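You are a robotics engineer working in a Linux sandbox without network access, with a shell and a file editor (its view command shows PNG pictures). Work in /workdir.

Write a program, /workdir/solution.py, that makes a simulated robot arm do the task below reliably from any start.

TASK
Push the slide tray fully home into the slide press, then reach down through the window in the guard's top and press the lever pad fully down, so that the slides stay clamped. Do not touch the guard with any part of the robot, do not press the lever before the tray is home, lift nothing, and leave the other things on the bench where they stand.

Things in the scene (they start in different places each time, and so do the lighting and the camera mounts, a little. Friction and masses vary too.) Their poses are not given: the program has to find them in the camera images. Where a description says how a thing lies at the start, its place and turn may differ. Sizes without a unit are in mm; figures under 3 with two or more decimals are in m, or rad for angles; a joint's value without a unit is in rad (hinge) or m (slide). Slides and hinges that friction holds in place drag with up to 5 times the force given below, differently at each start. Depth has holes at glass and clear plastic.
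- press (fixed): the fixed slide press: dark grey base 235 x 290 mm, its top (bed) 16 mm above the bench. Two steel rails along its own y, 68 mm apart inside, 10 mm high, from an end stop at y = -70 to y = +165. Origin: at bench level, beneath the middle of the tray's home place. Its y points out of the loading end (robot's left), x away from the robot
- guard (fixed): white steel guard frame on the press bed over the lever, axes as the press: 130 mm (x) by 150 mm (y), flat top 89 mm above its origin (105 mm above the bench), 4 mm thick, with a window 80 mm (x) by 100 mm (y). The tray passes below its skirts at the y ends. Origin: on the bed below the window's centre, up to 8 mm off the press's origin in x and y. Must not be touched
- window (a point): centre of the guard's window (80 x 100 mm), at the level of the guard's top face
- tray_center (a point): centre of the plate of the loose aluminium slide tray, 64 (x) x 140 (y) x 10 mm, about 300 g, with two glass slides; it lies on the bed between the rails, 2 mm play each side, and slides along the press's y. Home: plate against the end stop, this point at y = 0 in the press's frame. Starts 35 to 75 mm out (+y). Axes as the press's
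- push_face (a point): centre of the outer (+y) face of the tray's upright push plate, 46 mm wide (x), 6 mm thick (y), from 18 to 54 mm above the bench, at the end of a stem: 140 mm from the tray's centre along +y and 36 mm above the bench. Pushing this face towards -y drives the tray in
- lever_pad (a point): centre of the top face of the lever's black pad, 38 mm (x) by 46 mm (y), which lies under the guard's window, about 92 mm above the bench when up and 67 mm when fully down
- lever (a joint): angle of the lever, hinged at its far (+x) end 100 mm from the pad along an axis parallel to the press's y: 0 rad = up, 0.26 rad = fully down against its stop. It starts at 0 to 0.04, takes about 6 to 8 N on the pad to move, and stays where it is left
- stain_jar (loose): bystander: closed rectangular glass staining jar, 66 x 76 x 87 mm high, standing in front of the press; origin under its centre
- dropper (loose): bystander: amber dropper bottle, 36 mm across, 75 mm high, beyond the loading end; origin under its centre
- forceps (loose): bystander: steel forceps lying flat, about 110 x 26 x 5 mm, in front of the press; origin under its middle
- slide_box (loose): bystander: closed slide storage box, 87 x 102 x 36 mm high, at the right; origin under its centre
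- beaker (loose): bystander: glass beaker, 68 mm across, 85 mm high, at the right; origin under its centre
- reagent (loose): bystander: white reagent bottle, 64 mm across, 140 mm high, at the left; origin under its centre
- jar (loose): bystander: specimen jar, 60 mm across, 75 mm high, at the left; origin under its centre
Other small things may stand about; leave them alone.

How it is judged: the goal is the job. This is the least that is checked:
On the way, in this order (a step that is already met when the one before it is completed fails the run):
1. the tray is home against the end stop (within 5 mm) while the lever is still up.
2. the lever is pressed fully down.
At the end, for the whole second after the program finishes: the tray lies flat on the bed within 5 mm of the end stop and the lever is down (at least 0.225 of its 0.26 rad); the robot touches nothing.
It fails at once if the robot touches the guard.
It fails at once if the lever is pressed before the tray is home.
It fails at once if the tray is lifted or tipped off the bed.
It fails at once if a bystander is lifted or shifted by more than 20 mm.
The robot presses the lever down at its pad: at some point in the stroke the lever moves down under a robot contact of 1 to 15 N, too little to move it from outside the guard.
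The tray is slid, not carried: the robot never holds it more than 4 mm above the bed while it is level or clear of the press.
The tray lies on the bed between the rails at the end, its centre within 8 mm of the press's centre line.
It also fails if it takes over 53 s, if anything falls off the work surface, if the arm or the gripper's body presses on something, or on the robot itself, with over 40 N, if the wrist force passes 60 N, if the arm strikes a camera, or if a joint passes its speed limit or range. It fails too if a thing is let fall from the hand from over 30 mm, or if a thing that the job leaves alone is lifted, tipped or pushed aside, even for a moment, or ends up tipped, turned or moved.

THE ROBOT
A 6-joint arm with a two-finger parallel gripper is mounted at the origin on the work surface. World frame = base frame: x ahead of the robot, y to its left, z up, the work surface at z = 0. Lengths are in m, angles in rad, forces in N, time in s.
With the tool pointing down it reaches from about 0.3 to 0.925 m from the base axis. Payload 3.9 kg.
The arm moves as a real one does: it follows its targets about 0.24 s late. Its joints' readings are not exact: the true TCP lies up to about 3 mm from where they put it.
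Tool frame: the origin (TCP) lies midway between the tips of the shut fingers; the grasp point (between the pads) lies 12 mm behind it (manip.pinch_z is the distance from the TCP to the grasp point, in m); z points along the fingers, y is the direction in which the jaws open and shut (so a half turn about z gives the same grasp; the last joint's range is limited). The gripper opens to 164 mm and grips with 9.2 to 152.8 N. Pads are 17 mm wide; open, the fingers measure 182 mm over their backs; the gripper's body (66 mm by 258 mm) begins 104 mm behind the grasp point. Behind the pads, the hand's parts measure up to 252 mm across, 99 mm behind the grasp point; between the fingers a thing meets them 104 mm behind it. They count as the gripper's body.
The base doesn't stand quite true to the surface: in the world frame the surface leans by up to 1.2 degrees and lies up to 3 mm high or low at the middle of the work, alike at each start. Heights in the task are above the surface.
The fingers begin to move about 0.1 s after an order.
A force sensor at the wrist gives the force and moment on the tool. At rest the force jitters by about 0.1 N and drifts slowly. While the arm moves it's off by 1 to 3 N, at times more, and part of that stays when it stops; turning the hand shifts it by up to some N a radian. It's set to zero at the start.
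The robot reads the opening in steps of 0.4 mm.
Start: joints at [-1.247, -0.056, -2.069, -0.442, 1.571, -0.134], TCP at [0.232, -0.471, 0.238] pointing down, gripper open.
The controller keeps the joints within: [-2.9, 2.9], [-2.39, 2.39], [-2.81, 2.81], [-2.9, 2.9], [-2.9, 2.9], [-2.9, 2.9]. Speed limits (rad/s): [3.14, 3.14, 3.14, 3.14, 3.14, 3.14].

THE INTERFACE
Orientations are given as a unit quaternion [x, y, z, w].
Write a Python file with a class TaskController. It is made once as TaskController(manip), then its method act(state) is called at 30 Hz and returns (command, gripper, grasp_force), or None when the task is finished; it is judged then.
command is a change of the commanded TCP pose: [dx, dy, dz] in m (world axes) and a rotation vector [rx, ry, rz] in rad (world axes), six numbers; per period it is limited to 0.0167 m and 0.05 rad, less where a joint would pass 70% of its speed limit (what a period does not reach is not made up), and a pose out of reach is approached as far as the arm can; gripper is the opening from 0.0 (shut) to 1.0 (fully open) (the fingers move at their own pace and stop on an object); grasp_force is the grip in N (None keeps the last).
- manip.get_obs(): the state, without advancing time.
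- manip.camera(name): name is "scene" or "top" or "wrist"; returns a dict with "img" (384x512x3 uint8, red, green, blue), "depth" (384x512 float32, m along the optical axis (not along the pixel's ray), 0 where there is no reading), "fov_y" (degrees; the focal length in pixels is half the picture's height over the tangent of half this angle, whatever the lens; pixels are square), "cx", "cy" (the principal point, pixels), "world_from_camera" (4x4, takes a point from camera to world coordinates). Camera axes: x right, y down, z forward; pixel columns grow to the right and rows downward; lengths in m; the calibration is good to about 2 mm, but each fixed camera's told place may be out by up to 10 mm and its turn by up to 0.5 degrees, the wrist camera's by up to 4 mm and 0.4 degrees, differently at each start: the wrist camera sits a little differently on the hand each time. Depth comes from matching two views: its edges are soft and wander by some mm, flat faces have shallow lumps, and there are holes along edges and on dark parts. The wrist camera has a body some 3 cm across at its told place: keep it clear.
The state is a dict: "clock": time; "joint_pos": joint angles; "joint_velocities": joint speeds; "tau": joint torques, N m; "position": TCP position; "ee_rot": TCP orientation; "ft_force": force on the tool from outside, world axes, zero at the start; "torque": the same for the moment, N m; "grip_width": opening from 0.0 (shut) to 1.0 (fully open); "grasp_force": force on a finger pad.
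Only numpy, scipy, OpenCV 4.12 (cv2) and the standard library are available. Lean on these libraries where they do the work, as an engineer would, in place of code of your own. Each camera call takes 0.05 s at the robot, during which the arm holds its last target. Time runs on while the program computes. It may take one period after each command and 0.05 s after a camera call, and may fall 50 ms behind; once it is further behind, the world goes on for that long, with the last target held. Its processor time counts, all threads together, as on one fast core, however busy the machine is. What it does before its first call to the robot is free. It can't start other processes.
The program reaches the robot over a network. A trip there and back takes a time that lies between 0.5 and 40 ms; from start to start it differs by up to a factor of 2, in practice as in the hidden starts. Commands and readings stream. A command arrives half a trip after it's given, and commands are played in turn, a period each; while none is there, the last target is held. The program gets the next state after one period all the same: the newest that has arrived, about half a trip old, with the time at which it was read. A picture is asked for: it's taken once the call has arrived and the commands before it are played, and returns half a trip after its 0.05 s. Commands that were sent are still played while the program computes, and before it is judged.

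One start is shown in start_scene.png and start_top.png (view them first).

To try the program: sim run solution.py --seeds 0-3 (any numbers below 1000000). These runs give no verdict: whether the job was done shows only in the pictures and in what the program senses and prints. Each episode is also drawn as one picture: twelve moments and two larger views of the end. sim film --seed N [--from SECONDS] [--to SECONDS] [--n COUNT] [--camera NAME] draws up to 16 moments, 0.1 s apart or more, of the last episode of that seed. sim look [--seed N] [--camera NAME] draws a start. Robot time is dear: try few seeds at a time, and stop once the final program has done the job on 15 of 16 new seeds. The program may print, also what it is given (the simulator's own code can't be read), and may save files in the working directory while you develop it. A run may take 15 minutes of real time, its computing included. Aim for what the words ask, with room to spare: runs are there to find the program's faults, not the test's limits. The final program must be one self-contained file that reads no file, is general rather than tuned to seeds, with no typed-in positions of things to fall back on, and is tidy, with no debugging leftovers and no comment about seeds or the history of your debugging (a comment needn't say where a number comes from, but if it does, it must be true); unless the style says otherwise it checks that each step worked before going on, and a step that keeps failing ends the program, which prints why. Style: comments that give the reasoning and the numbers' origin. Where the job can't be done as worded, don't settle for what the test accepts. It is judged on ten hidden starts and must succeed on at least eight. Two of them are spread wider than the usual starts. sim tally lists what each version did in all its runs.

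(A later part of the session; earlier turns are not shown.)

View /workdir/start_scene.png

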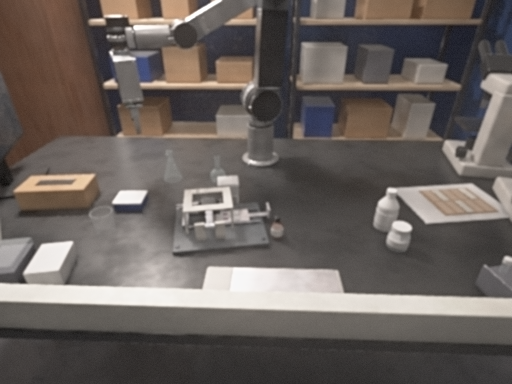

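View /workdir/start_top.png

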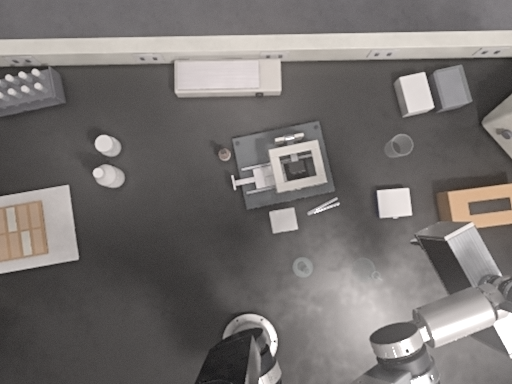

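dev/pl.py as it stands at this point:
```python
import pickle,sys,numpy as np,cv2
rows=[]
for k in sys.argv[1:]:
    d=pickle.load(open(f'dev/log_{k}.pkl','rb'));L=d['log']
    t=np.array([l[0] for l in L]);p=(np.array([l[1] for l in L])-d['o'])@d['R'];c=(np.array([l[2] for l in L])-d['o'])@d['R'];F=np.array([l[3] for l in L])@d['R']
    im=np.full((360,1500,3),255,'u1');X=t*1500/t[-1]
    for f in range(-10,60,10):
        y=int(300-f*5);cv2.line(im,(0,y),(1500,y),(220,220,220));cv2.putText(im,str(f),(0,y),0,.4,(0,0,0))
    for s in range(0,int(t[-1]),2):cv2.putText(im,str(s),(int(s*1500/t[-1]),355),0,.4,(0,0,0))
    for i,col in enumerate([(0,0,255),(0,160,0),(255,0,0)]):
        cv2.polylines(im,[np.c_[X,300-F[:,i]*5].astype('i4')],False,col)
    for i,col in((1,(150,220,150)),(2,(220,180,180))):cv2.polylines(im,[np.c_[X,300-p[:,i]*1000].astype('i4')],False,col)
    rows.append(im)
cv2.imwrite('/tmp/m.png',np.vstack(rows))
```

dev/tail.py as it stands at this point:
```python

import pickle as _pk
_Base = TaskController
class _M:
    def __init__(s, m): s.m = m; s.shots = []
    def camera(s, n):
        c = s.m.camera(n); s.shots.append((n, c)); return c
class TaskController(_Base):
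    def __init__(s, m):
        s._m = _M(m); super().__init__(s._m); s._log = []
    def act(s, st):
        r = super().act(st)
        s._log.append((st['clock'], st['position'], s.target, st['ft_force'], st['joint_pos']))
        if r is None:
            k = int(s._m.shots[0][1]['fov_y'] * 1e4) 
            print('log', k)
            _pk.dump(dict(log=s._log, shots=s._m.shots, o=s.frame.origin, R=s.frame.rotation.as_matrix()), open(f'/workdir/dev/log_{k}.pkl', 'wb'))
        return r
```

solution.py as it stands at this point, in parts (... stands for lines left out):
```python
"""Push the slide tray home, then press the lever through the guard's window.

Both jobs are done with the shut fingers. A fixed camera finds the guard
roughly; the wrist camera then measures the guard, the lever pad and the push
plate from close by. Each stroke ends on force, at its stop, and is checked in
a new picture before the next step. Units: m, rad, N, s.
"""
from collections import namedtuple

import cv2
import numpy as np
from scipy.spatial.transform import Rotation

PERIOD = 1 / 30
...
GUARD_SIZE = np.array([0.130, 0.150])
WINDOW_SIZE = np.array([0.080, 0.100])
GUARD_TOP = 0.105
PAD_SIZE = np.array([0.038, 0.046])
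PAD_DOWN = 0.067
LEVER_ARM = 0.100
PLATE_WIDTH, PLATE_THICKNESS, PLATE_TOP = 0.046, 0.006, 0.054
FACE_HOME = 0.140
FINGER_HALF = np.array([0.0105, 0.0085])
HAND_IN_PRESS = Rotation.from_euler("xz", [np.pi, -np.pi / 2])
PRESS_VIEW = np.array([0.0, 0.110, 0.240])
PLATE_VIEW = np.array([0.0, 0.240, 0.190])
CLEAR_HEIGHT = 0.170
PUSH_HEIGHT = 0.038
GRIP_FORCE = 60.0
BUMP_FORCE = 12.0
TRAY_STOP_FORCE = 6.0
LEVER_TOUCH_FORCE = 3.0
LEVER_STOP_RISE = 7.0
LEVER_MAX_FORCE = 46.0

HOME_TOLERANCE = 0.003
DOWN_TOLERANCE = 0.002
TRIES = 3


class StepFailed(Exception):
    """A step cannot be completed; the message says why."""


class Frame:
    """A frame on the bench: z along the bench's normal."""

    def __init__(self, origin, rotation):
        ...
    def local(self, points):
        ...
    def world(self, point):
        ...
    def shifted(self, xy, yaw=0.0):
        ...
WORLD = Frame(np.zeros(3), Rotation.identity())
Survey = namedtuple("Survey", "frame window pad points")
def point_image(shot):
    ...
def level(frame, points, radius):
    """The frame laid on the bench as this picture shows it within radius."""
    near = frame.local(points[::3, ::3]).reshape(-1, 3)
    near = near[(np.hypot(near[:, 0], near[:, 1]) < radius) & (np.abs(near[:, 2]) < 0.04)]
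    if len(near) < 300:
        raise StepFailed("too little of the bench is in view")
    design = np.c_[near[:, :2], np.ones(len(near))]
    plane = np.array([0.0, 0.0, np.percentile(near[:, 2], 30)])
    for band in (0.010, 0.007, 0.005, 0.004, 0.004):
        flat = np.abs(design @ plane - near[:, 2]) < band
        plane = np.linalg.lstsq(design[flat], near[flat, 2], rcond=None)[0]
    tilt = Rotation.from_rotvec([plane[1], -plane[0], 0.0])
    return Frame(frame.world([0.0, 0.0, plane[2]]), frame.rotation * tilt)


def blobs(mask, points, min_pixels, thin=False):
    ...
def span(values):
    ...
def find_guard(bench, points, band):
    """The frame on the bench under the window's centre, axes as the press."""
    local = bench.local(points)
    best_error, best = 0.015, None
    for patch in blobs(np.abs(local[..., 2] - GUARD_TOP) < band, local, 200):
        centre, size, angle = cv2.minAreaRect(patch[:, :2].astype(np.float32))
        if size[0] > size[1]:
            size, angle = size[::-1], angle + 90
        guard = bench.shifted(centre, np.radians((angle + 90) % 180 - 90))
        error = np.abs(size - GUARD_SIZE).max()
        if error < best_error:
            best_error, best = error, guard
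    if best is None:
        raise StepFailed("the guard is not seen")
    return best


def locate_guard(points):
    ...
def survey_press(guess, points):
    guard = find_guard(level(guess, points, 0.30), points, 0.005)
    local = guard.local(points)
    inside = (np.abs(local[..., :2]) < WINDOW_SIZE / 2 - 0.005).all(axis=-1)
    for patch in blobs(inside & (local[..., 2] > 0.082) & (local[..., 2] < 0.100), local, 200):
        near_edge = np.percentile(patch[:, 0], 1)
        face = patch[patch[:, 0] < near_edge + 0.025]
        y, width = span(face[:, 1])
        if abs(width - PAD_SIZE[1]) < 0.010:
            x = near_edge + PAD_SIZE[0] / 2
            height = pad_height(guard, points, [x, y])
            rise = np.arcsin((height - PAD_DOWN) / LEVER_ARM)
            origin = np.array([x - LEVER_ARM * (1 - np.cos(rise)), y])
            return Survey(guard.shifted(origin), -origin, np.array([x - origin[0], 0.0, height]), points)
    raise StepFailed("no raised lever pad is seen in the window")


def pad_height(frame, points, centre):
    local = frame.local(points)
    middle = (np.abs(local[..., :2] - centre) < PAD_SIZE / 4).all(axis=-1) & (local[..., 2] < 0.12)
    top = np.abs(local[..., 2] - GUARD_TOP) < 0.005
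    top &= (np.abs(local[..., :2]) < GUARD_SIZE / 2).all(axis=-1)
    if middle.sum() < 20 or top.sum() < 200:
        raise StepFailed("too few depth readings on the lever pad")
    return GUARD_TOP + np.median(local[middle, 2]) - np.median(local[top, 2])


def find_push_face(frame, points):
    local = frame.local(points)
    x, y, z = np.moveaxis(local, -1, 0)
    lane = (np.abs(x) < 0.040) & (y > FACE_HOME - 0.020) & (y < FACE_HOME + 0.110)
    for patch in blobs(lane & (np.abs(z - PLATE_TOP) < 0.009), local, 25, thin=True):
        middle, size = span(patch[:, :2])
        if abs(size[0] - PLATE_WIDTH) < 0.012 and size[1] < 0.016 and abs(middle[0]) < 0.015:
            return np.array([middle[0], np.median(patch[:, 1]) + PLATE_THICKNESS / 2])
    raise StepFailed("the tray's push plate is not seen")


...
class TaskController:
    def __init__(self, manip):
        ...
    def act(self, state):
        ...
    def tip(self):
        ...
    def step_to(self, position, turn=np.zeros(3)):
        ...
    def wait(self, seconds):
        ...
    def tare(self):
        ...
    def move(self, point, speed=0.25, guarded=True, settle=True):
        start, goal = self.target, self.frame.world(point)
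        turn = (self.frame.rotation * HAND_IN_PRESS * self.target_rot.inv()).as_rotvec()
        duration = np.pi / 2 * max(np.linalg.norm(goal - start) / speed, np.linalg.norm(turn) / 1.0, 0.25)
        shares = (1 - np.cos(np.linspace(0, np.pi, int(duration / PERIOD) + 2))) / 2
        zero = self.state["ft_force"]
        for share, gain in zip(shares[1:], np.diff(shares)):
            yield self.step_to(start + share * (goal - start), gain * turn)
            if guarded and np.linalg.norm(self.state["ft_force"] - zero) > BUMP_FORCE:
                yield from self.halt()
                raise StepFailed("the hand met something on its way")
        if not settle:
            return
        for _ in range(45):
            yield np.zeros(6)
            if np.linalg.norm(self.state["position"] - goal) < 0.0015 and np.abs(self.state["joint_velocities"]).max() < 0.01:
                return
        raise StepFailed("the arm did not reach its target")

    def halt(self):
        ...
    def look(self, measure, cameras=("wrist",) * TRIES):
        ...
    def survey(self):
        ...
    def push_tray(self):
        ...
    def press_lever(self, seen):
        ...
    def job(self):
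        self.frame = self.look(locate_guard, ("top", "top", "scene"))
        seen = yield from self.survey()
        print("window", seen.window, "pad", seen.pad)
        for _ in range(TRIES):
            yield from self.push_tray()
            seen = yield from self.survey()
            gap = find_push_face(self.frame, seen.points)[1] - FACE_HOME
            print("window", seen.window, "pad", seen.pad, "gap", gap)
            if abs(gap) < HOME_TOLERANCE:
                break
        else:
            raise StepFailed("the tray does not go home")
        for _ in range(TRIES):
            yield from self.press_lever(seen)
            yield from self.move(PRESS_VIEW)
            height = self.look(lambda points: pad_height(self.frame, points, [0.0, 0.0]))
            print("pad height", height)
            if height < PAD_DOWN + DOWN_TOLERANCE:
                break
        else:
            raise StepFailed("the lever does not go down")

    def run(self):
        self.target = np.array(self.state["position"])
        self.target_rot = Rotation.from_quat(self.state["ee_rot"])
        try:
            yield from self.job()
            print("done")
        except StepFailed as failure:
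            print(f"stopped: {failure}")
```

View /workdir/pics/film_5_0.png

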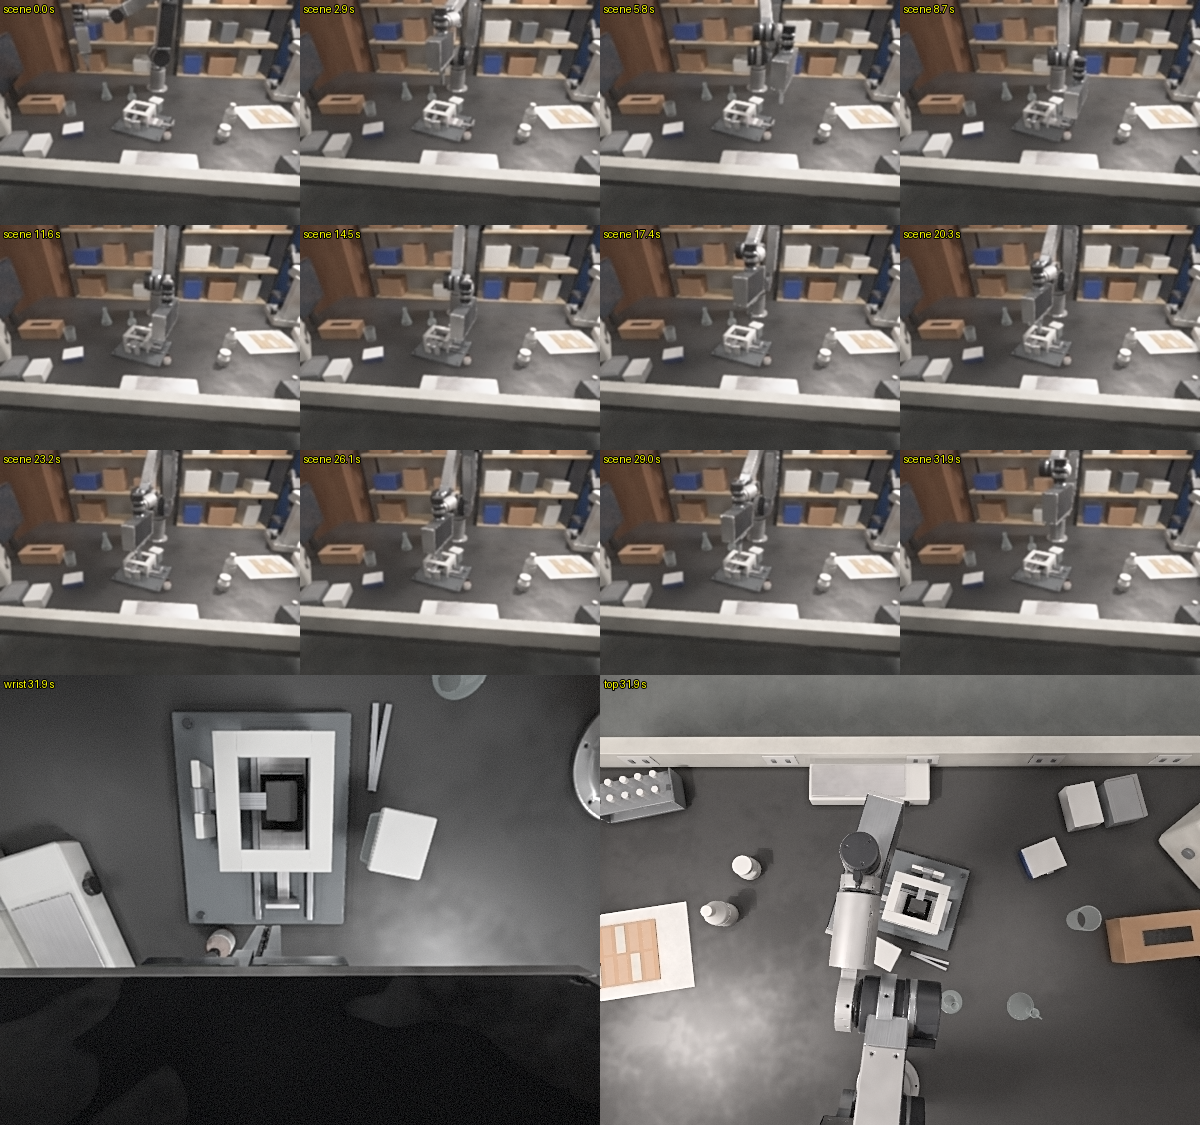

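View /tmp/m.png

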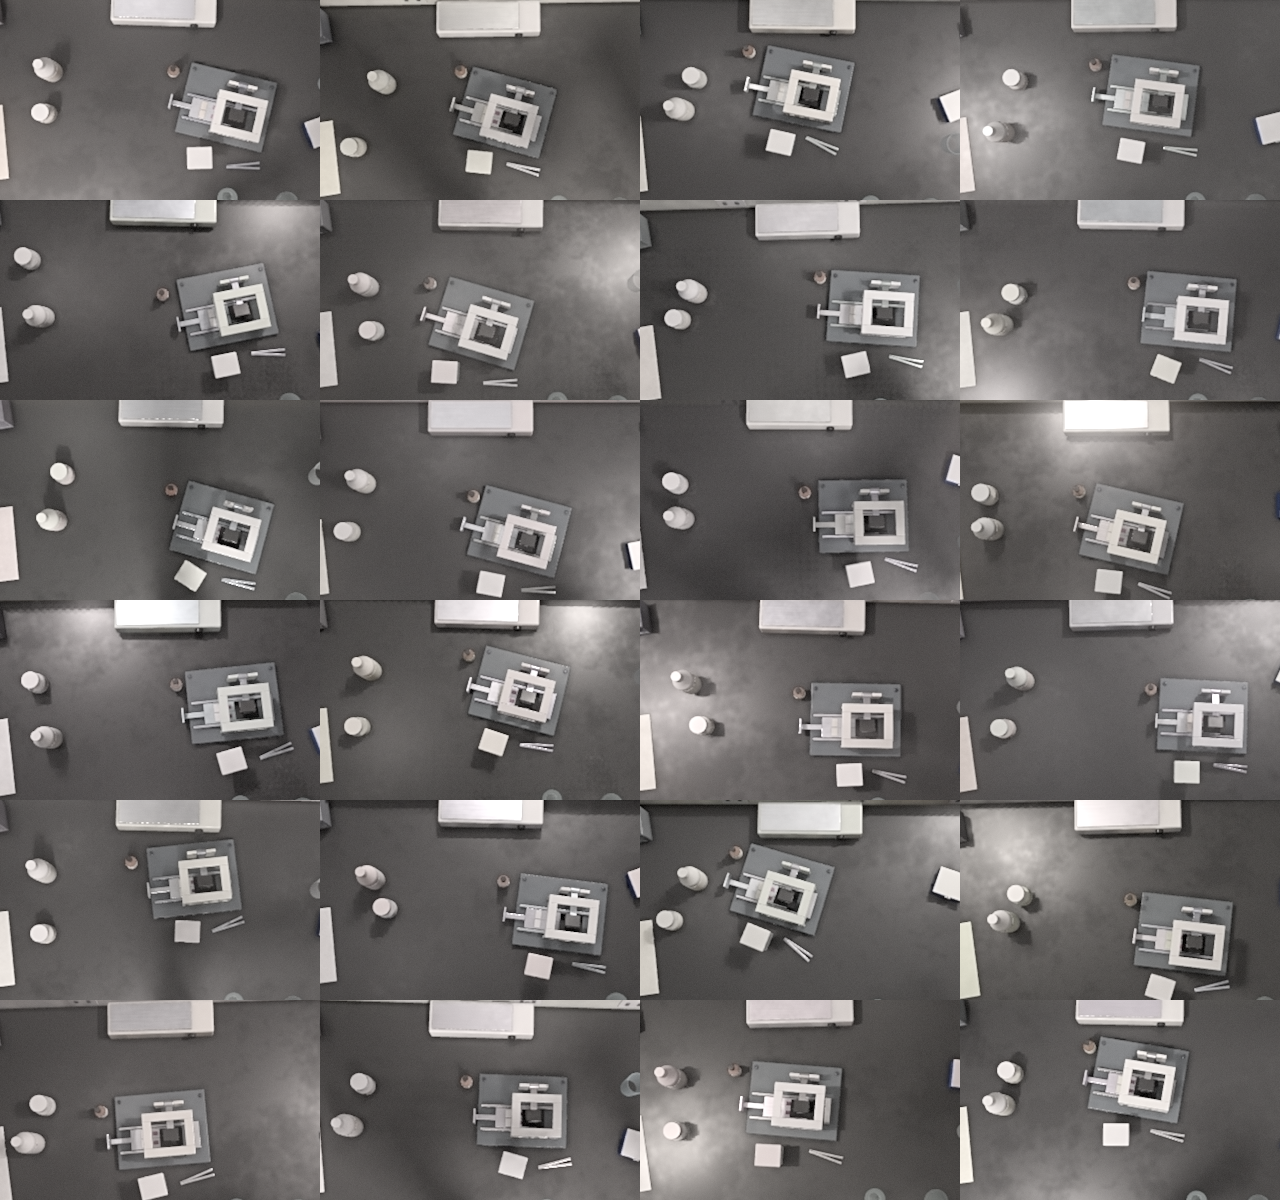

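```bash
cd /workdir; cat > solution.py <<'E'
"""Push the slide tray home, then press the lever through the guard's window.

Both jobs are done with the shut fingers. A fixed camera finds the guard
roughly; the wrist camera then measures the guard, the lever pad and the push
plate from close by. Each stroke ends on force, at its stop, and is checked in
a new picture before the next step. Units: m, rad, N, s.
"""
from collections import namedtuple

import cv2
import numpy as np
from scipy.spatial.transform import Rotation

PERIOD = 1 / 30

# From the task sheet. Sizes are (x, y) in the press's frame, heights above the bench.
GUARD_SIZE = np.array([0.130, 0.150])
WINDOW_SIZE = np.array([0.080, 0.100])
GUARD_TOP = 0.105
PAD_SIZE = np.array([0.038, 0.046])
PAD_DOWN = 0.067
LEVER_ARM = 0.100
PLATE_WIDTH, PLATE_THICKNESS, PLATE_TOP = 0.046, 0.006, 0.054
FACE_HOME = 0.140        # y of the push face with the tray home
FINGER_HALF = 0.0085     # half the finger pads' 17 mm width

# Estimated from wrist depth pictures of the lever's arm and hinge.
HINGE_HEIGHT = 0.062

# Fingers down, jaws along the press's x. The fingers' flat side then meets the
# push plate, the 258 mm body lies across the push rather than over the bottles
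# beyond the loading end, and the wrist camera is on the side facing the press.
HAND_IN_PRESS = Rotation.from_euler("xz", [np.pi, -np.pi / 2])

# Fingertip places and heights in the press's frame.
PRESS_VIEW = (0.0, 0.110, 0.240)  # shows the whole guard, and the push plate when home
PLATE_VIEW = (0.0, 0.240, 0.190)  # shows the plate's whole travel; 50 mm over the tallest bottle
CLEAR_HEIGHT = 0.170              # 30 mm over the tallest bottle
OVER_GUARD = GUARD_TOP + 0.035
# Overlaps the plate by 16 mm, and keeps the hand's wide parts, which begin
# 111 mm above the tips, over the guard and even the 140 mm bottle.
PUSH_HEIGHT = 0.038

GRIP_FORCE = 60.0        # keeps the fingers shut under the working loads
BUMP_FORCE = 12.0        # well above the sensor's 1 to 3 N error in free motion
TRAY_STOP_FORCE = 6.0    # twice the tray's 3 N weight, so more than it takes to slide it
LEVER_TOUCH_FORCE = 3.0  # half the least force that moves the lever
LEVER_STOP_RISE = 6.0    # rise over the lever's own drag that marks its stop
LEVER_MAX_FORCE = 47.0   # between the worst drag (5 x 8 N) and the 60 N wrist limit

HOME_TOLERANCE = 0.002   # 5 mm are allowed; the rest is left for the measurement's error
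DOWN_TOLERANCE = 0.002   # 0.225 rad would leave the pad 3.5 mm high
TRIES = 3


class StepFailed(Exception):
    """A step cannot be completed; the message says why."""


class Frame:
    """A right-handed frame, given by its origin and rotation in the world."""

    def __init__(self, origin, rotation):
        self.origin, self.rotation = origin, rotation

    def local(self, points):
        return (points - self.origin) @ self.rotation.as_matrix()

    def world(self, point):
        return self.origin + self.rotation.apply(point)

    def shifted(self, xy, yaw=0.0):
        return Frame(self.world([*xy, 0.0]), self.rotation * Rotation.from_euler("z", yaw))


# The press's frame, the window's centre (x, y) in it, and the pad's height.
Survey = namedtuple("Survey", "frame window pad_height")


# ---------------------------------------------------------------- perception
# Everything is told apart by height and size, so the lighting does not matter.

def point_image(shot):
    """World position of every pixel; NaN where the depth has a hole."""
    depth = np.where(shot["depth"] > 0, shot["depth"], np.nan)
    focal = depth.shape[0] / 2 / np.tan(np.radians(shot["fov_y"]) / 2)
    row, col = np.indices(depth.shape)
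    rays = np.dstack([(col - shot["cx"]) / focal, (row - shot["cy"]) / focal, np.ones(depth.shape)])
    pose = shot["world_from_camera"]
    return (rays * depth[..., None]) @ pose[:3, :3].T + pose[:3, 3]


def level(frame, points, radius):
    """The frame, laid on the bench as this picture shows it within radius.

    This takes out both the bench's lean and the camera's error in height and tilt.
    """
    near = frame.local(points[::3, ::3]).reshape(-1, 3)
    near = near[(np.hypot(near[:, 0], near[:, 1]) < radius) & (np.abs(near[:, 2]) < 0.04)]
    if len(near) < 300:
        raise StepFailed("too little of the bench is in view")
    design = np.c_[near[:, :2], np.ones(len(near))]
    # The bench is the lowest large surface; the narrowing band sheds the 16 mm bed.
    plane = np.array([0.0, 0.0, np.percentile(near[:, 2], 30)])
    for band in (0.010, 0.007, 0.005, 0.004, 0.004):
        flat = np.abs(design @ plane - near[:, 2]) < band
        plane = np.linalg.lstsq(design[flat], near[flat, 2], rcond=None)[0]
    tilt = Rotation.from_rotvec([plane[1], -plane[0], 0.0])
    return Frame(frame.world([0.0, 0.0, plane[2]]), frame.rotation * tilt)


def patches(mask, points, min_pixels, thin=False):
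    """The points of each connected patch of the mask, largest first.

    Small depth holes are bridged. The fringes left by soft depth edges are
    removed too, unless the thing sought is itself that thin.
    """
    kernel = np.ones((3, 3), np.uint8)
    solid = cv2.morphologyEx(mask.astype(np.uint8), cv2.MORPH_CLOSE, kernel)
    if not thin:
        solid = cv2.morphologyEx(solid, cv2.MORPH_OPEN, kernel)
    _, labels, stats, _ = cv2.connectedComponentsWithStats(solid)
    areas = stats[1:, cv2.CC_STAT_AREA]
    return [points[(labels == i + 1) & mask] for i in np.argsort(-areas) if areas[i] >= min_pixels]


def span(values):
    """Middle and length of the values' range, ignoring strays."""
    low, high = np.percentile(values, [1, 99], axis=0)
    return (low + high) / 2, high - low


def find_guard(bench, points, band):
    """The frame on the bench under the window's centre, with the press's axes."""
    local = bench.local(points)
    best_error, best = 0.015, None  # soft edges change the outline by several mm a side
    for patch in patches(np.abs(local[..., 2] - GUARD_TOP) < band, local, 200):
        centre, size, angle = cv2.minAreaRect(patch[:, :2].astype(np.float32))
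        if size[0] > size[1]:
            size, angle = size[::-1], angle + 90
        error = np.abs(size - GUARD_SIZE).max()
        if error < best_error:
            # x runs along the short side, in the sense that leads away from the robot.
            best_error, best = error, bench.shifted(centre, np.radians((angle + 90) % 180 - 90))
    if best is None:
        raise StepFailed("the guard is not seen")
    return best


def locate_guard(points):
    """The guard's frame from a fixed camera: good enough to aim the wrist camera."""
    # The bench is fitted over the arm's reach straight ahead (0.3 to 0.925 m).
    mid_reach = Frame(np.array([0.6, 0.0, 0.0]), Rotation.identity())
    return find_guard(level(mid_reach, points, 0.40), points, band=0.012)


def pad_x(height):
    """How far the pad's centre has swung towards the hinge, at a given height."""
    down, now = PAD_DOWN - HINGE_HEIGHT, height - HINGE_HEIGHT
    return LEVER_ARM - np.sqrt(LEVER_ARM ** 2 + down ** 2 - now ** 2)


def find_pad_height(frame, points, centre=(0.0, 0.0)):
    """The pad's height, taken against the guard's top so that depth bias cancels."""
    local = frame.local(points)
    pad = (np.abs(local[..., :2] - centre) < PAD_SIZE / 4).all(axis=-1) & (local[..., 2] < GUARD_TOP)
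    top = (np.abs(local[..., :2]) < GUARD_SIZE / 2).all(axis=-1) & (np.abs(local[..., 2] - GUARD_TOP) < 0.005)
    if pad.sum() < 20 or top.sum() < 200:
        raise StepFailed("too few depth readings on the lever pad")
    return GUARD_TOP + np.median(local[pad, 2]) - np.median(local[top, 2])


def survey_press(guess, points):
    """Measure the press, lever up, in a wrist picture.

    The guard gives the axes, but it sits up to 8 mm off the press's origin, so
    the origin is taken from the pad, which comes down on the tray's home place.
    """
    guard = find_guard(level(guess, points, 0.30), points, band=0.005)
    local = guard.local(points)
    in_window = (np.abs(local[..., :2]) < WINDOW_SIZE / 2 - 0.005).all(axis=-1)
    # The raised pad lies at 88 to 92 mm and slopes by 5 mm either way.
    for patch in patches(in_window & (np.abs(local[..., 2] - 0.091) < 0.009), local, 200):
        # The lever's arm joins the pad's far edge, so measure from the near one.
        near_edge = np.percentile(patch[:, 0], 1)
        y, width = span(patch[patch[:, 0] < near_edge + PAD_SIZE[0] * 2 / 3, 1])
        if abs(width - PAD_SIZE[1]) < 0.010:
            x = near_edge + PAD_SIZE[0] / 2
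            height = find_pad_height(guard, points, (x, y))
            origin = np.array([x - pad_x(height), y])
            return Survey(guard.shifted(origin), -origin, height)
    raise StepFailed("no raised lever pad is seen in the window")


def find_push_face(frame, points):
    """The push face's x and y, and the free length behind it for the fingers."""
    local = frame.local(points)
    x, y, z = np.moveaxis(local, -1, 0)
    # The plate's 75 mm of travel, with a margin all round.
    lane = (np.abs(x) < 0.040) & (y > FACE_HOME - 0.020) & (y < FACE_HOME + 0.120)
    for patch in patches(lane & (np.abs(z - PLATE_TOP) < 0.009), local, 25, thin=True):
        middle, size = span(patch[:, :2])
        if abs(size[0] - PLATE_WIDTH) < 0.012 and size[1] < 0.016 and abs(middle[0]) < 0.015:
            face = np.median(patch[:, 1]) + PLATE_THICKNESS / 2
            # Taller than the plate, lower than the robot's own fingers: a bystander.
            tall = lane & (np.abs(x - middle[0]) < 0.025) & (y > face)
            tall &= (z > PLATE_TOP + 0.010) & (z < 0.145)
            room = min((thing[:, 1].min() - face for thing in patches(tall, local, 25)), default=np.inf)
            return middle[0], face, room
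    raise StepFailed("the tray's push plate is not seen")


# ------------------------------------------------------------------- control

class TaskController:
    """Runs the job as a generator that yields one pose command a period."""

    def __init__(self, manip):
        self.manip = manip
        self.state = None
        self.target = self.target_rot = None  # the commanded pose: the sum of all commands
        self.frame = None                     # best estimate of the press's frame
        self.steps = self.run()

    def act(self, state):
        self.state = state
        command = next(self.steps, None)
        return None if command is None else (command, 0.0, GRIP_FORCE)

    # Motion. Points and forces are in the press's frame unless stated.

    @property
    def tip(self):
        return self.frame.local(self.state["position"])

    @property
    def force(self):
        return self.frame.rotation.inv().apply(self.state["ft_force"])

    def step_to(self, position, turn=(0.0, 0.0, 0.0)):
        """The command that brings the target to a world position and turns it."""
        command = np.r_[position - self.target, turn]
        self.target = position
        self.target_rot = Rotation.from_rotvec(turn) * self.target_rot
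        return command

    def tare(self):
        """The force reading at rest, which drifts from move to move."""
        readings = []
        for _ in range(5):
            yield np.zeros(6)
            readings.append(self.force)
        return np.mean(readings, axis=0)

    def halt(self):
        """Draw the target back to the lagging arm, which also eases any contact."""
        lead = self.target - self.state["position"]
        parts = int(np.linalg.norm(lead) / 0.016) + 1  # a command may be 16.7 mm at most
        for _ in range(parts):
            yield self.step_to(self.target - lead / parts)

    def move(self, point, speed=0.25, leaving_contact=False):
        """Go straight to a point and come to rest; speed is the peak in m/s."""
        start, goal = self.target, self.frame.world(point)
        turn = (self.frame.rotation * HAND_IN_PRESS * self.target_rot.inv()).as_rotvec()
        # A cosine ramp peaks at pi/2 times its mean rate; turns peak at 1 rad/s.
        duration = np.pi / 2 * max(np.linalg.norm(goal - start) / speed, np.linalg.norm(turn), 0.2)
        shares = (1 - np.cos(np.linspace(0, np.pi, int(duration / PERIOD) + 2))) / 2
        zero = self.force
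        for share, gain in zip(shares[1:], np.diff(shares)):
            yield self.step_to(start + share * (goal - start), gain * turn)
            if not leaving_contact and np.linalg.norm(self.force - zero) > BUMP_FORCE:
                yield from self.halt()
                raise StepFailed("the hand met something on its way")
        # The arm runs 0.24 s late: waiting for it keeps corners square and pictures sharp.
        for _ in range(round(2.0 / PERIOD)):
            yield np.zeros(6)
            arrived = np.linalg.norm(self.state["position"] - goal) < 0.003
            if arrived and np.abs(self.state["joint_velocities"]).max() < 0.015:
                return
        raise StepFailed("the arm did not reach its target")

    # The job.

    def look(self, measure, cameras=("wrist",) * TRIES):
        """Apply a measurement to new pictures until one of them gives it."""
        for name in cameras:
            try:
                return measure(point_image(self.manip.camera(name)))
            except StepFailed as failure:
                reason = failure
        raise reason

    def survey(self):
        yield from self.move(PRESS_VIEW)
        seen = self.look(lambda points: survey_press(self.frame, points))
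        self.frame = seen.frame
        return seen

    def tray_gap(self):
        """How far the tray is from home, as seen from PRESS_VIEW."""
        _, face, _ = self.look(lambda points: find_push_face(self.frame, points))
        return face - FACE_HOME

    def push_tray(self, stop_force):
        """One push on the plate. True if it ended on force about where the stop is."""
        yield from self.move(PLATE_VIEW)
        x, face, room = self.look(lambda points: find_push_face(self.frame, points))
        # The wrist camera may be out by about 6.5 mm (4 mm, and 0.4 degrees at this
        # range). Come down twice that behind the face, or midway in a narrower gap.
        y = face + FINGER_HALF + np.clip(room / 2 - FINGER_HALF, 0.0065, 0.013)
        yield from self.move([x, y, CLEAR_HEIGHT])
        yield from self.move([x, y, PUSH_HEIGHT], speed=0.15)
        zero = yield from self.tare()

        home, force = FACE_HOME + FINGER_HALF, 0.0
        while force < stop_force and y > home - 0.012:
            # Slow to 4 mm/s for the stop: the arm's lag then adds only 1 mm of travel.
            y -= PERIOD * np.clip(1.5 * (y - home - 0.004), 0.004, 0.030)
            yield self.step_to(self.frame.world([x, y, PUSH_HEIGHT]))
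            force = (self.force - zero)[1]
        y = self.tip[1]
        print(f"tray: pushed from {1e3 * (face - FACE_HOME):.0f} mm out; ended at {force:.1f} N, "
              f"{1e3 * (y - home):+.1f} mm from the expected stop")

        # Back off before rising, or the fingers would drag the plate upwards.
        yield from self.halt()
        yield from self.move([x, y + 0.010, PUSH_HEIGHT], speed=0.06, leaving_contact=True)
        yield from self.move([x, y + 0.010, CLEAR_HEIGHT])
        return force >= stop_force and y < home + 0.008

    def press_lever(self, window, pad_height, drag):
        """One press on the pad. drag collects the forces felt while the lever moves."""
        # Halfway between the centres of pad and window the fingers (about 21 x 17 mm)
        # are wholly on the pad and over 20 mm from the guard.
        def over_pad(z):
            return [window[0] / 2 + pad_x(min(z, pad_height)) - pad_x(pad_height) / 2, window[1] / 2, z]

        z = pad_height + 0.012
        yield from self.move(over_pad(OVER_GUARD))
        yield from self.move(over_pad(z), speed=0.08)
        zero = yield from self.tare()

        stroke, touch, near_stop = pad_height - PAD_DOWN, None, False
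        while z > PAD_DOWN - 0.012:
            # Follow the pad's arc, so that the fingers do not rub across it. The
            # stop is hard and the arm stiff, so the last millimetres are crept.
            z -= PERIOD * (0.0025 if near_stop else 0.007)
            yield self.step_to(self.frame.world(over_pad(z)))
            force = self.force - zero
            if np.linalg.norm(force) > LEVER_MAX_FORCE:
                break
            if touch is None and force[2] > LEVER_TOUCH_FORCE:
                touch = self.tip[2]
            if touch is not None:
                # Travel counts from the first touch, which cancels the error in height.
                near_stop = touch - self.tip[2] > stroke - 0.003
                drag.append(force[2])
                if near_stop and force[2] > np.median(drag) + LEVER_STOP_RISE:
                    break
        if touch is not None:
            print(f"lever: pressed {1e3 * (touch - self.tip[2]):.1f} mm against {np.median(drag):.1f} N; "
                  f"ended at {force[2]:.1f} N")

        yield from self.halt()
        yield from self.move([*self.tip[:2], OVER_GUARD], speed=0.12, leaving_contact=True)

    def job(self):
        self.frame = self.look(locate_guard, ("top", "top", "scene"))
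        yield from self.survey()

        # The lever is left alone until both touch and sight say that the tray is home.
        for attempt in range(TRIES):
            if (yield from self.push_tray(TRAY_STOP_FORCE * (1 + attempt / 2))):
                seen = yield from self.survey()
                if self.tray_gap() < HOME_TOLERANCE:
                    break
        else:
            raise StepFailed("the tray does not go home")

        pad_height, drag = seen.pad_height, []
        for _ in range(TRIES):
            yield from self.press_lever(seen.window, pad_height, drag)
            yield from self.move(PRESS_VIEW)
            pad_height = self.look(lambda points: find_pad_height(self.frame, points))
            if pad_height < PAD_DOWN + DOWN_TOLERANCE:
                break
        else:
            raise StepFailed("the lever does not go fully down")

        gap = self.tray_gap()
        if gap > HOME_TOLERANCE:
            raise StepFailed(f"the tray came {1e3 * gap:.1f} mm out while the lever was pressed")
        print(f"done: tray {1e3 * gap:+.1f} mm from home, "
              f"pad {1e3 * (pad_height - PAD_DOWN):+.1f} mm from fully down")

    def run(self):
        self.target = np.array(self.state["position"])
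        self.target_rot = Rotation.from_quat(self.state["ee_rot"])
        try:
            yield from self.job()
        except StepFailed as failure:
            print(f"stopped: {failure}")
E
sed -i "s/k = int(s._m.shots\[0\]\[1\]\['fov_y'\] \* 1e4) /k = int(s.frame.origin[0] * 1e6)/" dev/tail.py; rm dev/log_*
cat solution.py dev/tail.py > dev/logged.py; sim run dev/logged.py --seeds 2-5
python3 dev/pl.py $(ls -tr dev/log_*|sed 's/.*log_//;s/.pkl//')
```

View /tmp/m.png

```text
seed 2: ran (29.77 s)
  peaks (forces smoothed over 0.04 s; joint_speed as a share of its limit): {'wrist_N': 24.42, 'joint_speed': 0.27}
  printed:
    tray: pushed from 61 mm out; ended at 6.3 N, -2.1 mm from the expected stop
    lever: pressed 25.6 mm against 9.5 N; ended at 16.7 N
    done: tray -1.6 mm from home, pad +0.2 mm from fully down
    log 519545
seed 3: ran (28.87 s)
  peaks (forces smoothed over 0.04 s; joint_speed as a share of its limit): {'wrist_N': 24.47, 'joint_speed': 0.28}
  printed:
    tray: pushed from 40 mm out; ended at 6.5 N, +0.2 mm from the expected stop
    lever: pressed 26.0 mm against 9.4 N; ended at 15.6 N
    done: tray -1.6 mm from home, pad -0.1 mm from fully down
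    log 496213
seed 4: ran (29.0 s)
  peaks (forces smoothed over 0.04 s; joint_speed as a share of its limit): {'wrist_N': 23.47, 'joint_speed': 0.26}
  printed:
    tray: pushed from 56 mm out; ended at 6.1 N, +0.2 mm from the expected stop
    lever: pressed 24.5 mm against 9.6 N; ended at 16.3 N
    done: tray -0.7 mm from home, pad -0.3 mm from fully down
    log 547925
seed 5: ran (29.03 s)
  peaks (forces smoothed over 0.04 s; joint_speed as a share of its limit): {'wrist_N': 22.36, 'joint_speed': 0.25}
  printed:
    tray: pushed from 75 mm out; ended at 6.4 N, +4.0 mm from the expected stop
    lever: pressed 25.9 mm against 8.7 N; ended at 15.8 N
    done: tray -1.1 mm from home, pad -0.5 mm from fully down
    log 564065
seed 2 drawn, picture: /workdir/pics/film_9_2.png
seed 3 drawn, picture: /workdir/pics/film_9_3.png
seed 4 drawn, picture: /workdir/pics/film_9_4.png
seed 5 drawn, picture: /workdir/pics/film_9_5.png
4 run
```

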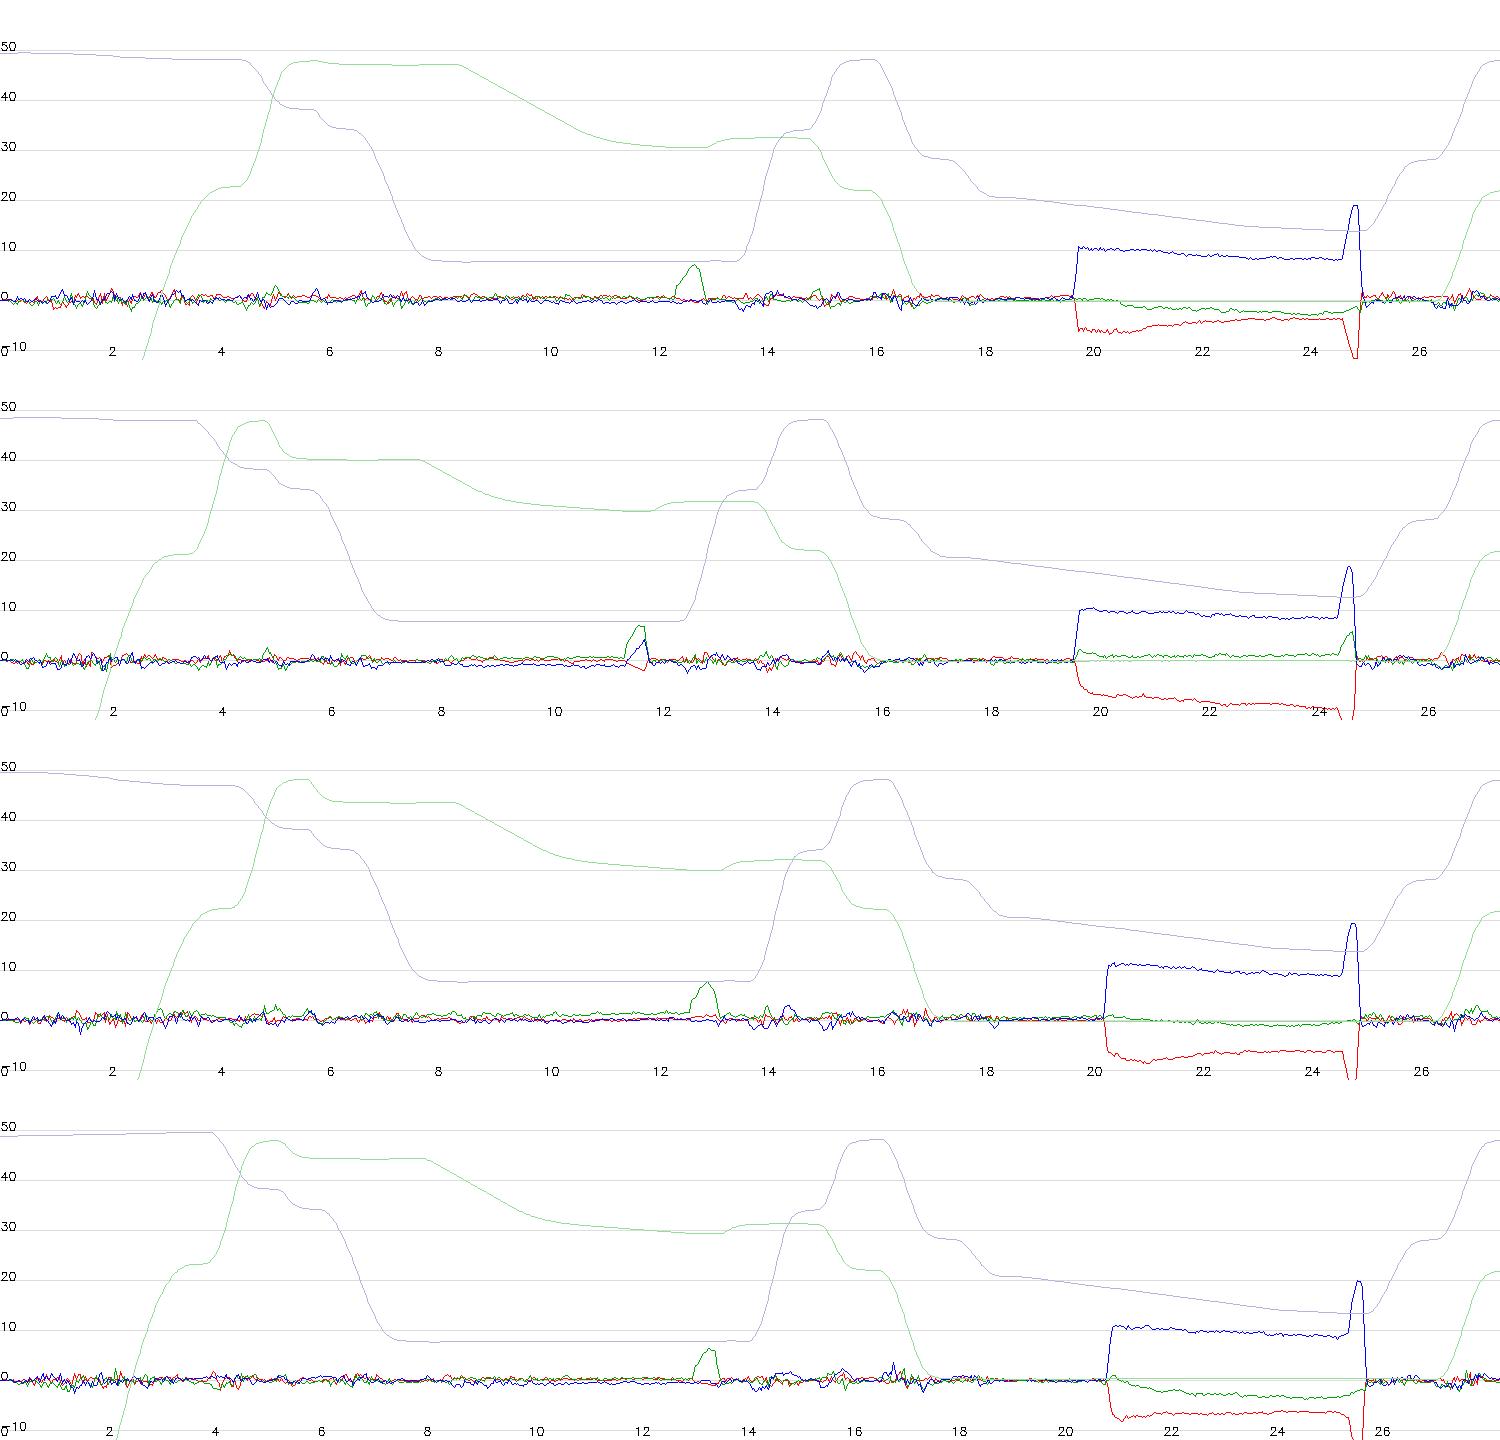

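```bash
cd /workdir; cat > dev/pr.py <<'E'
import pickle,sys,numpy as np
np.set_printoptions(precision=2,suppress=True,linewidth=200)
k,a,b=sys.argv[1],float(sys.argv[2]),float(sys.argv[3])
d=pickle.load(open(f'dev/log_{k}.pkl','rb'));L=d['log']
for l in L:
    if a<l[0]<b: print(round(l[0],2),(l[1]-d['o'])@d['R']*1e3,(l[2]-d['o'])@d['R']*1e3,l[3]@d['R'])
E
python3 dev/pr.py 496213 11.7 12.6; echo; python3 dev/pr.py 496213 25.3 26.2; sim film --seed 3 --from 11.6 --to 13.1 --n 6 --camera wrist
```

```text
11.72 [  0.62 148.59  38.58] [  0.51 150.69  38.45] [-1.83  6.6   2.87]
11.76 [  0.56 148.62  38.51] [  0.51 152.09  38.38] [-2.05  6.73  3.39]
11.79 [  0.59 148.63  38.52] [  0.51 153.63  38.3 ] [-2.09  6.75  4.14]
11.82 [  0.59 148.65  38.52] [  0.51 155.18  38.23] [-1.64  4.51  3.23]
11.86 [  0.59 148.69  38.52] [  0.51 156.57  38.16] [-0.39  2.03  1.59]
11.89 [  0.54 148.75  38.52] [  0.51 157.68  38.11] [ 0.2  -0.06 -0.58]
11.93 [  0.51 149.03  38.51] [  0.51 158.39  38.08] [ 0.23 -0.68 -0.56]
11.96 [  0.68 149.69  38.58] [  0.51 158.63  38.06] [ 0.3  -0.06 -1.05]
11.99 [  0.87 150.67  38.67] [  0.51 158.63  38.06] [ 0.35 -0.1  -0.88]
12.03 [  0.94 151.74  38.67] [  0.51 158.63  38.06] [ 0.19 -0.54 -0.46]
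12.06 [  0.92 152.8   38.66] [  0.51 158.63  38.06] [-0.16 -0.24 -0.59]
12.09 [  0.85 153.82  38.6 ] [  0.51 158.63  38.06] [ 0.2  -0.06 -0.68]
12.12 [  0.79 154.66  38.59] [  0.51 158.63  38.06] [ 0.19  0.19 -0.38]
12.16 [  0.78 155.32  38.59] [  0.51 158.63  38.06] [ 0.14 -0.11 -0.68]
12.19 [  0.71 155.89  38.57] [  0.51 158.63  38.06] [-0.06 -0.32 -0.12]
12.22 [  0.69 156.38  38.58] [  0.51 158.63  38.06] [-0.43 -0.14 -0.16]
12.26 [  0.67 156.78  38.56] [  0.51 158.63  38.06] [ 0.08 -0.18  0.02]
12.29 [  0.66 157.07  38.57] [  0.51 158.63  38.58] [ 0.04 -0.12 -0.22]
12.32 [  0.69 157.33  38.61] [  0.51 158.63  40.14] [ 0.19 -0.35 -0.43]
12.36 [  0.63 157.55  38.55] [  0.51 158.63  42.7 ] [ 0.15 -0.33 -0.47]
12.39 [  0.65 157.67  38.61] [  0.51 158.63  46.23] [-0.1  -0.12 -0.59]
12.43 [  0.74 157.71  38.83] [  0.51 158.63  50.67] [-0.01 -0.58 -1.11]
12.46 [  0.74 157.81  39.3 ] [  0.51 158.63  55.95] [ 0.31 -0.53 -0.99]
12.49 [  0.41 157.99  39.87] [  0.51 158.63  61.99] [ 0.7  -0.29 -1.14]
12.53 [ -0.16 158.17  40.82] [  0.51 158.62  68.7 ] [-0.52 -0.26 -1.58]
12.56 [ -0.48 158.32  42.48] [  0.51 158.62  75.96] [ 0.51 -0.13 -2.1 ]
12.59 [ -0.53 158.36  44.97] [  0.51 158.62  83.67] [-0.41  0.16 -2.76]

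25.32 [-5.6  -1.18 97.41] [ -5.76  -0.95 125.05] [ 0.29 -0.13  0.48]
25.36 [ -5.52  -1.22 101.1 ] [ -5.76  -0.95 128.01] [ 0.76 -0.51 -0.14]
25.39 [ -5.48  -1.25 104.77] [ -5.76  -0.95 130.7 ] [0.41 0.3  0.12]
25.43 [ -5.46  -1.25 108.36] [ -5.76  -0.95 133.09] [-0.48  0.29  0.16]
25.46 [ -5.44  -1.3  111.92] [ -5.76  -0.95 135.16] [0.23 0.21 0.19]
25.49 [ -5.43  -1.26 115.38] [ -5.76  -0.95 136.88] [-0.25 -0.94 -0.25]
25.52 [ -5.41  -1.29 118.69] [ -5.76  -0.95 138.23] [ 0.27 -0.46  0.06]
25.56 [ -5.42  -1.27 121.85] [ -5.76  -0.95 139.21] [ 0.74 -0.09  0.12]
25.59 [ -5.38  -1.28 124.79] [ -5.76  -0.95 139.8 ] [-0.08 -0.45  0.7 ]
25.62 [ -5.45  -1.27 127.42] [ -5.76  -0.95 140.  ] [ 0.49 -0.78  0.84]
25.66 [ -5.41  -1.29 129.92] [ -5.76  -0.95 140.  ] [ 0.51 -0.29  0.64]
25.69 [ -5.45  -1.28 132.06] [ -5.76  -0.95 140.  ] [ 0.26 -0.9   0.84]
25.73 [ -5.42  -1.33 133.94] [ -5.76  -0.95 140.  ] [-0.28  0.09  0.44]
25.76 [ -5.46  -1.34 135.41] [ -5.76  -0.95 140.  ] [-0.23  0.38  0.5 ]
25.79 [ -5.51  -1.28 136.57] [ -5.76  -0.95 140.  ] [0.15 0.07 0.66]
25.82 [ -5.51  -1.29 137.53] [ -5.76  -0.95 140.  ] [ 0.44 -0.33  0.15]
25.86 [ -5.59  -1.29 138.2 ] [ -5.76  -0.95 140.  ] [ 0.55 -0.79  0.04]
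25.89 [ -5.65  -1.25 138.7 ] [ -5.76  -0.95 140.  ] [-0.02 -0.14  0.17]
25.93 [ -5.68  -1.26 139.1 ] [ -5.76  -0.95 140.  ] [ 0.19 -0.35 -0.1 ]
25.96 [ -5.68  -1.27 139.41] [ -5.76  -0.95 140.  ] [ 0.13 -0.48 -0.88]
25.99 [ -5.71  -1.26 139.63] [ -5.76  -0.95 140.  ] [ 0.07  0.04 -1.  ]
26.02 [ -5.75  -1.26 139.79] [ -5.76  -0.95 140.  ] [ 0.12 -0.07 -0.87]
26.06 [ -5.74  -1.24 139.92] [ -5.75  -0.62 140.29] [ 0.11 -0.29 -1.06]
26.09 [ -5.73  -1.25 140.05] [ -5.7    0.35 141.17] [-0.04  0.16 -1.07]
26.12 [ -5.73  -1.28 140.15] [ -5.61   1.96 142.62] [ 0.02  0.12 -0.66]
26.16 [ -5.74  -1.22 140.21] [ -5.5    4.18 144.62] [ 0.33 -0.05 -0.72]
26.19 [ -5.8   -1.21 140.29] [ -5.35   6.99 147.16] [ 0.1  -0.12 -0.85]
picture: /workdir/pics/part_0_3.png
```

```bash
cd /workdir; python3 dev/pr.py 496213 11.1 11.75;  echo; python3 dev/pr.py 496213 24.2 24.95
```

View /workdir/pics/part_0_3.png

```text
11.12 [  0.45 150.    38.56] [  0.37 149.36  38.06] [ 0.2   0.67 -1.24]
11.16 [  0.48 149.84  38.59] [  0.37 149.23  38.06] [ 0.05  0.49 -1.23]
11.19 [  0.5  149.73  38.58] [  0.37 149.09  38.06] [ 0.13  0.79 -1.01]
11.22 [  0.49 149.61  38.58] [  0.37 148.96  38.06] [-0.1   0.52 -0.91]
11.26 [  0.47 149.44  38.58] [  0.37 148.83  38.06] [-0.03  0.43 -1.22]
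11.29 [  0.47 149.33  38.55] [  0.37 148.69  38.06] [-0.24  0.49 -1.31]
11.32 [  0.44 149.21  38.54] [  0.36 148.56  38.06] [-0.13  0.35 -1.51]
11.36 [  0.48 149.05  38.58] [  0.36 148.43  38.06] [-0.08  0.54 -1.19]
11.39 [  0.47 148.92  38.56] [  0.36 148.29  38.06] [-0.09  0.3  -1.19]
11.43 [  0.47 148.82  38.56] [  0.36 148.16  38.06] [-0.12  0.45 -1.35]
11.46 [  0.46 148.7   38.56] [  0.36 148.03  38.06] [-0.32  1.96 -1.02]
11.49 [  0.45 148.66  38.55] [  0.35 147.89  38.06] [-0.65  3.43  0.04]
11.53 [  0.43 148.68  38.52] [  0.35 147.76  38.06] [-0.81  4.05  0.37]
11.56 [  0.45 148.67  38.52] [  0.35 147.63  38.06] [-1.1   4.61  0.81]
11.59 [  0.51 148.64  38.55] [  0.35 147.49  38.06] [-1.37  5.26  1.31]
11.62 [  0.51 148.63  38.55] [  0.51 148.63  38.55] [-1.49  6.09  1.67]
11.66 [  0.55 148.61  38.54] [  0.51 148.87  38.53] [-1.55  6.43  2.26]
11.69 [  0.56 148.59  38.53] [  0.51 149.59  38.5 ] [-1.68  6.93  2.32]
11.72 [  0.62 148.59  38.58] [  0.51 150.69  38.45] [-1.83  6.6   2.87]

24.23 [-5.77 -0.91 63.69] [-5.28 -0.7  62.72] [-9.94  0.95  8.35]
24.26 [-5.79 -0.93 63.61] [-5.28 -0.7  62.64] [-9.75  1.06  8.42]
24.29 [-5.77 -0.93 63.55] [-5.28 -0.7  62.56] [-9.97  1.11  8.45]
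24.32 [-5.8  -0.95 63.45] [-5.28 -0.7  62.47] [-9.8   1.14  8.38]
24.36 [-5.78 -0.9  63.33] [-5.28 -0.7  62.39] [-9.83  1.    8.3 ]
24.39 [-5.8  -0.9  63.26] [-5.28 -0.7  62.31] [-9.69  1.22  8.38]
24.43 [-5.78 -0.93 63.18] [-5.28 -0.7  62.22] [-10.     1.09   8.56]
24.46 [-5.81 -0.91 63.08] [-5.28 -0.7  62.14] [-9.4   1.02  8.3 ]
24.49 [-5.82 -0.88 62.98] [-5.28 -0.7  62.06] [-9.7   0.95  8.47]
24.52 [-5.82 -0.92 62.92] [-5.28 -0.7  61.97] [-10.84   1.49  10.61]
24.56 [-5.76 -0.92 62.92] [-5.28 -0.7  61.89] [-12.42   2.81  13.1 ]
24.59 [-5.73 -0.97 62.93] [-5.73 -0.97 62.93] [-13.62   3.38  15.25]
24.62 [-5.76 -0.95 62.85] [-5.73 -0.97 63.13] [-14.76   4.09  16.79]
24.66 [-5.75 -0.99 62.83] [-5.73 -0.97 63.72] [-15.87   4.84  18.53]
24.69 [-5.73 -0.96 62.84] [-5.73 -0.97 64.7 ] [-15.36   4.88  18.61]
24.73 [-5.76 -1.01 62.84] [-5.73 -0.97 66.05] [-14.98   5.5   18.53]
24.76 [-5.77 -0.99 62.85] [-5.73 -0.97 67.77] [-14.12   5.72  17.34]
24.79 [-5.8  -1.   62.94] [-5.73 -0.97 69.84] [-9.25  3.36  9.39]
24.82 [-5.85 -0.84 63.03] [-5.73 -0.97 72.23] [ 0.52 -0.52 -0.75]
24.86 [-5.9  -0.37 63.27] [-5.73 -0.97 74.92] [ 0.61  0.3  -0.9 ]
24.89 [-6.17 -0.07 63.69] [-5.73 -0.97 77.88] [-0.35  0.24 -1.26]
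24.93 [-6.3  -0.05 64.63] [-5.74 -0.96 81.08] [-0.01  0.04 -1.23]
```

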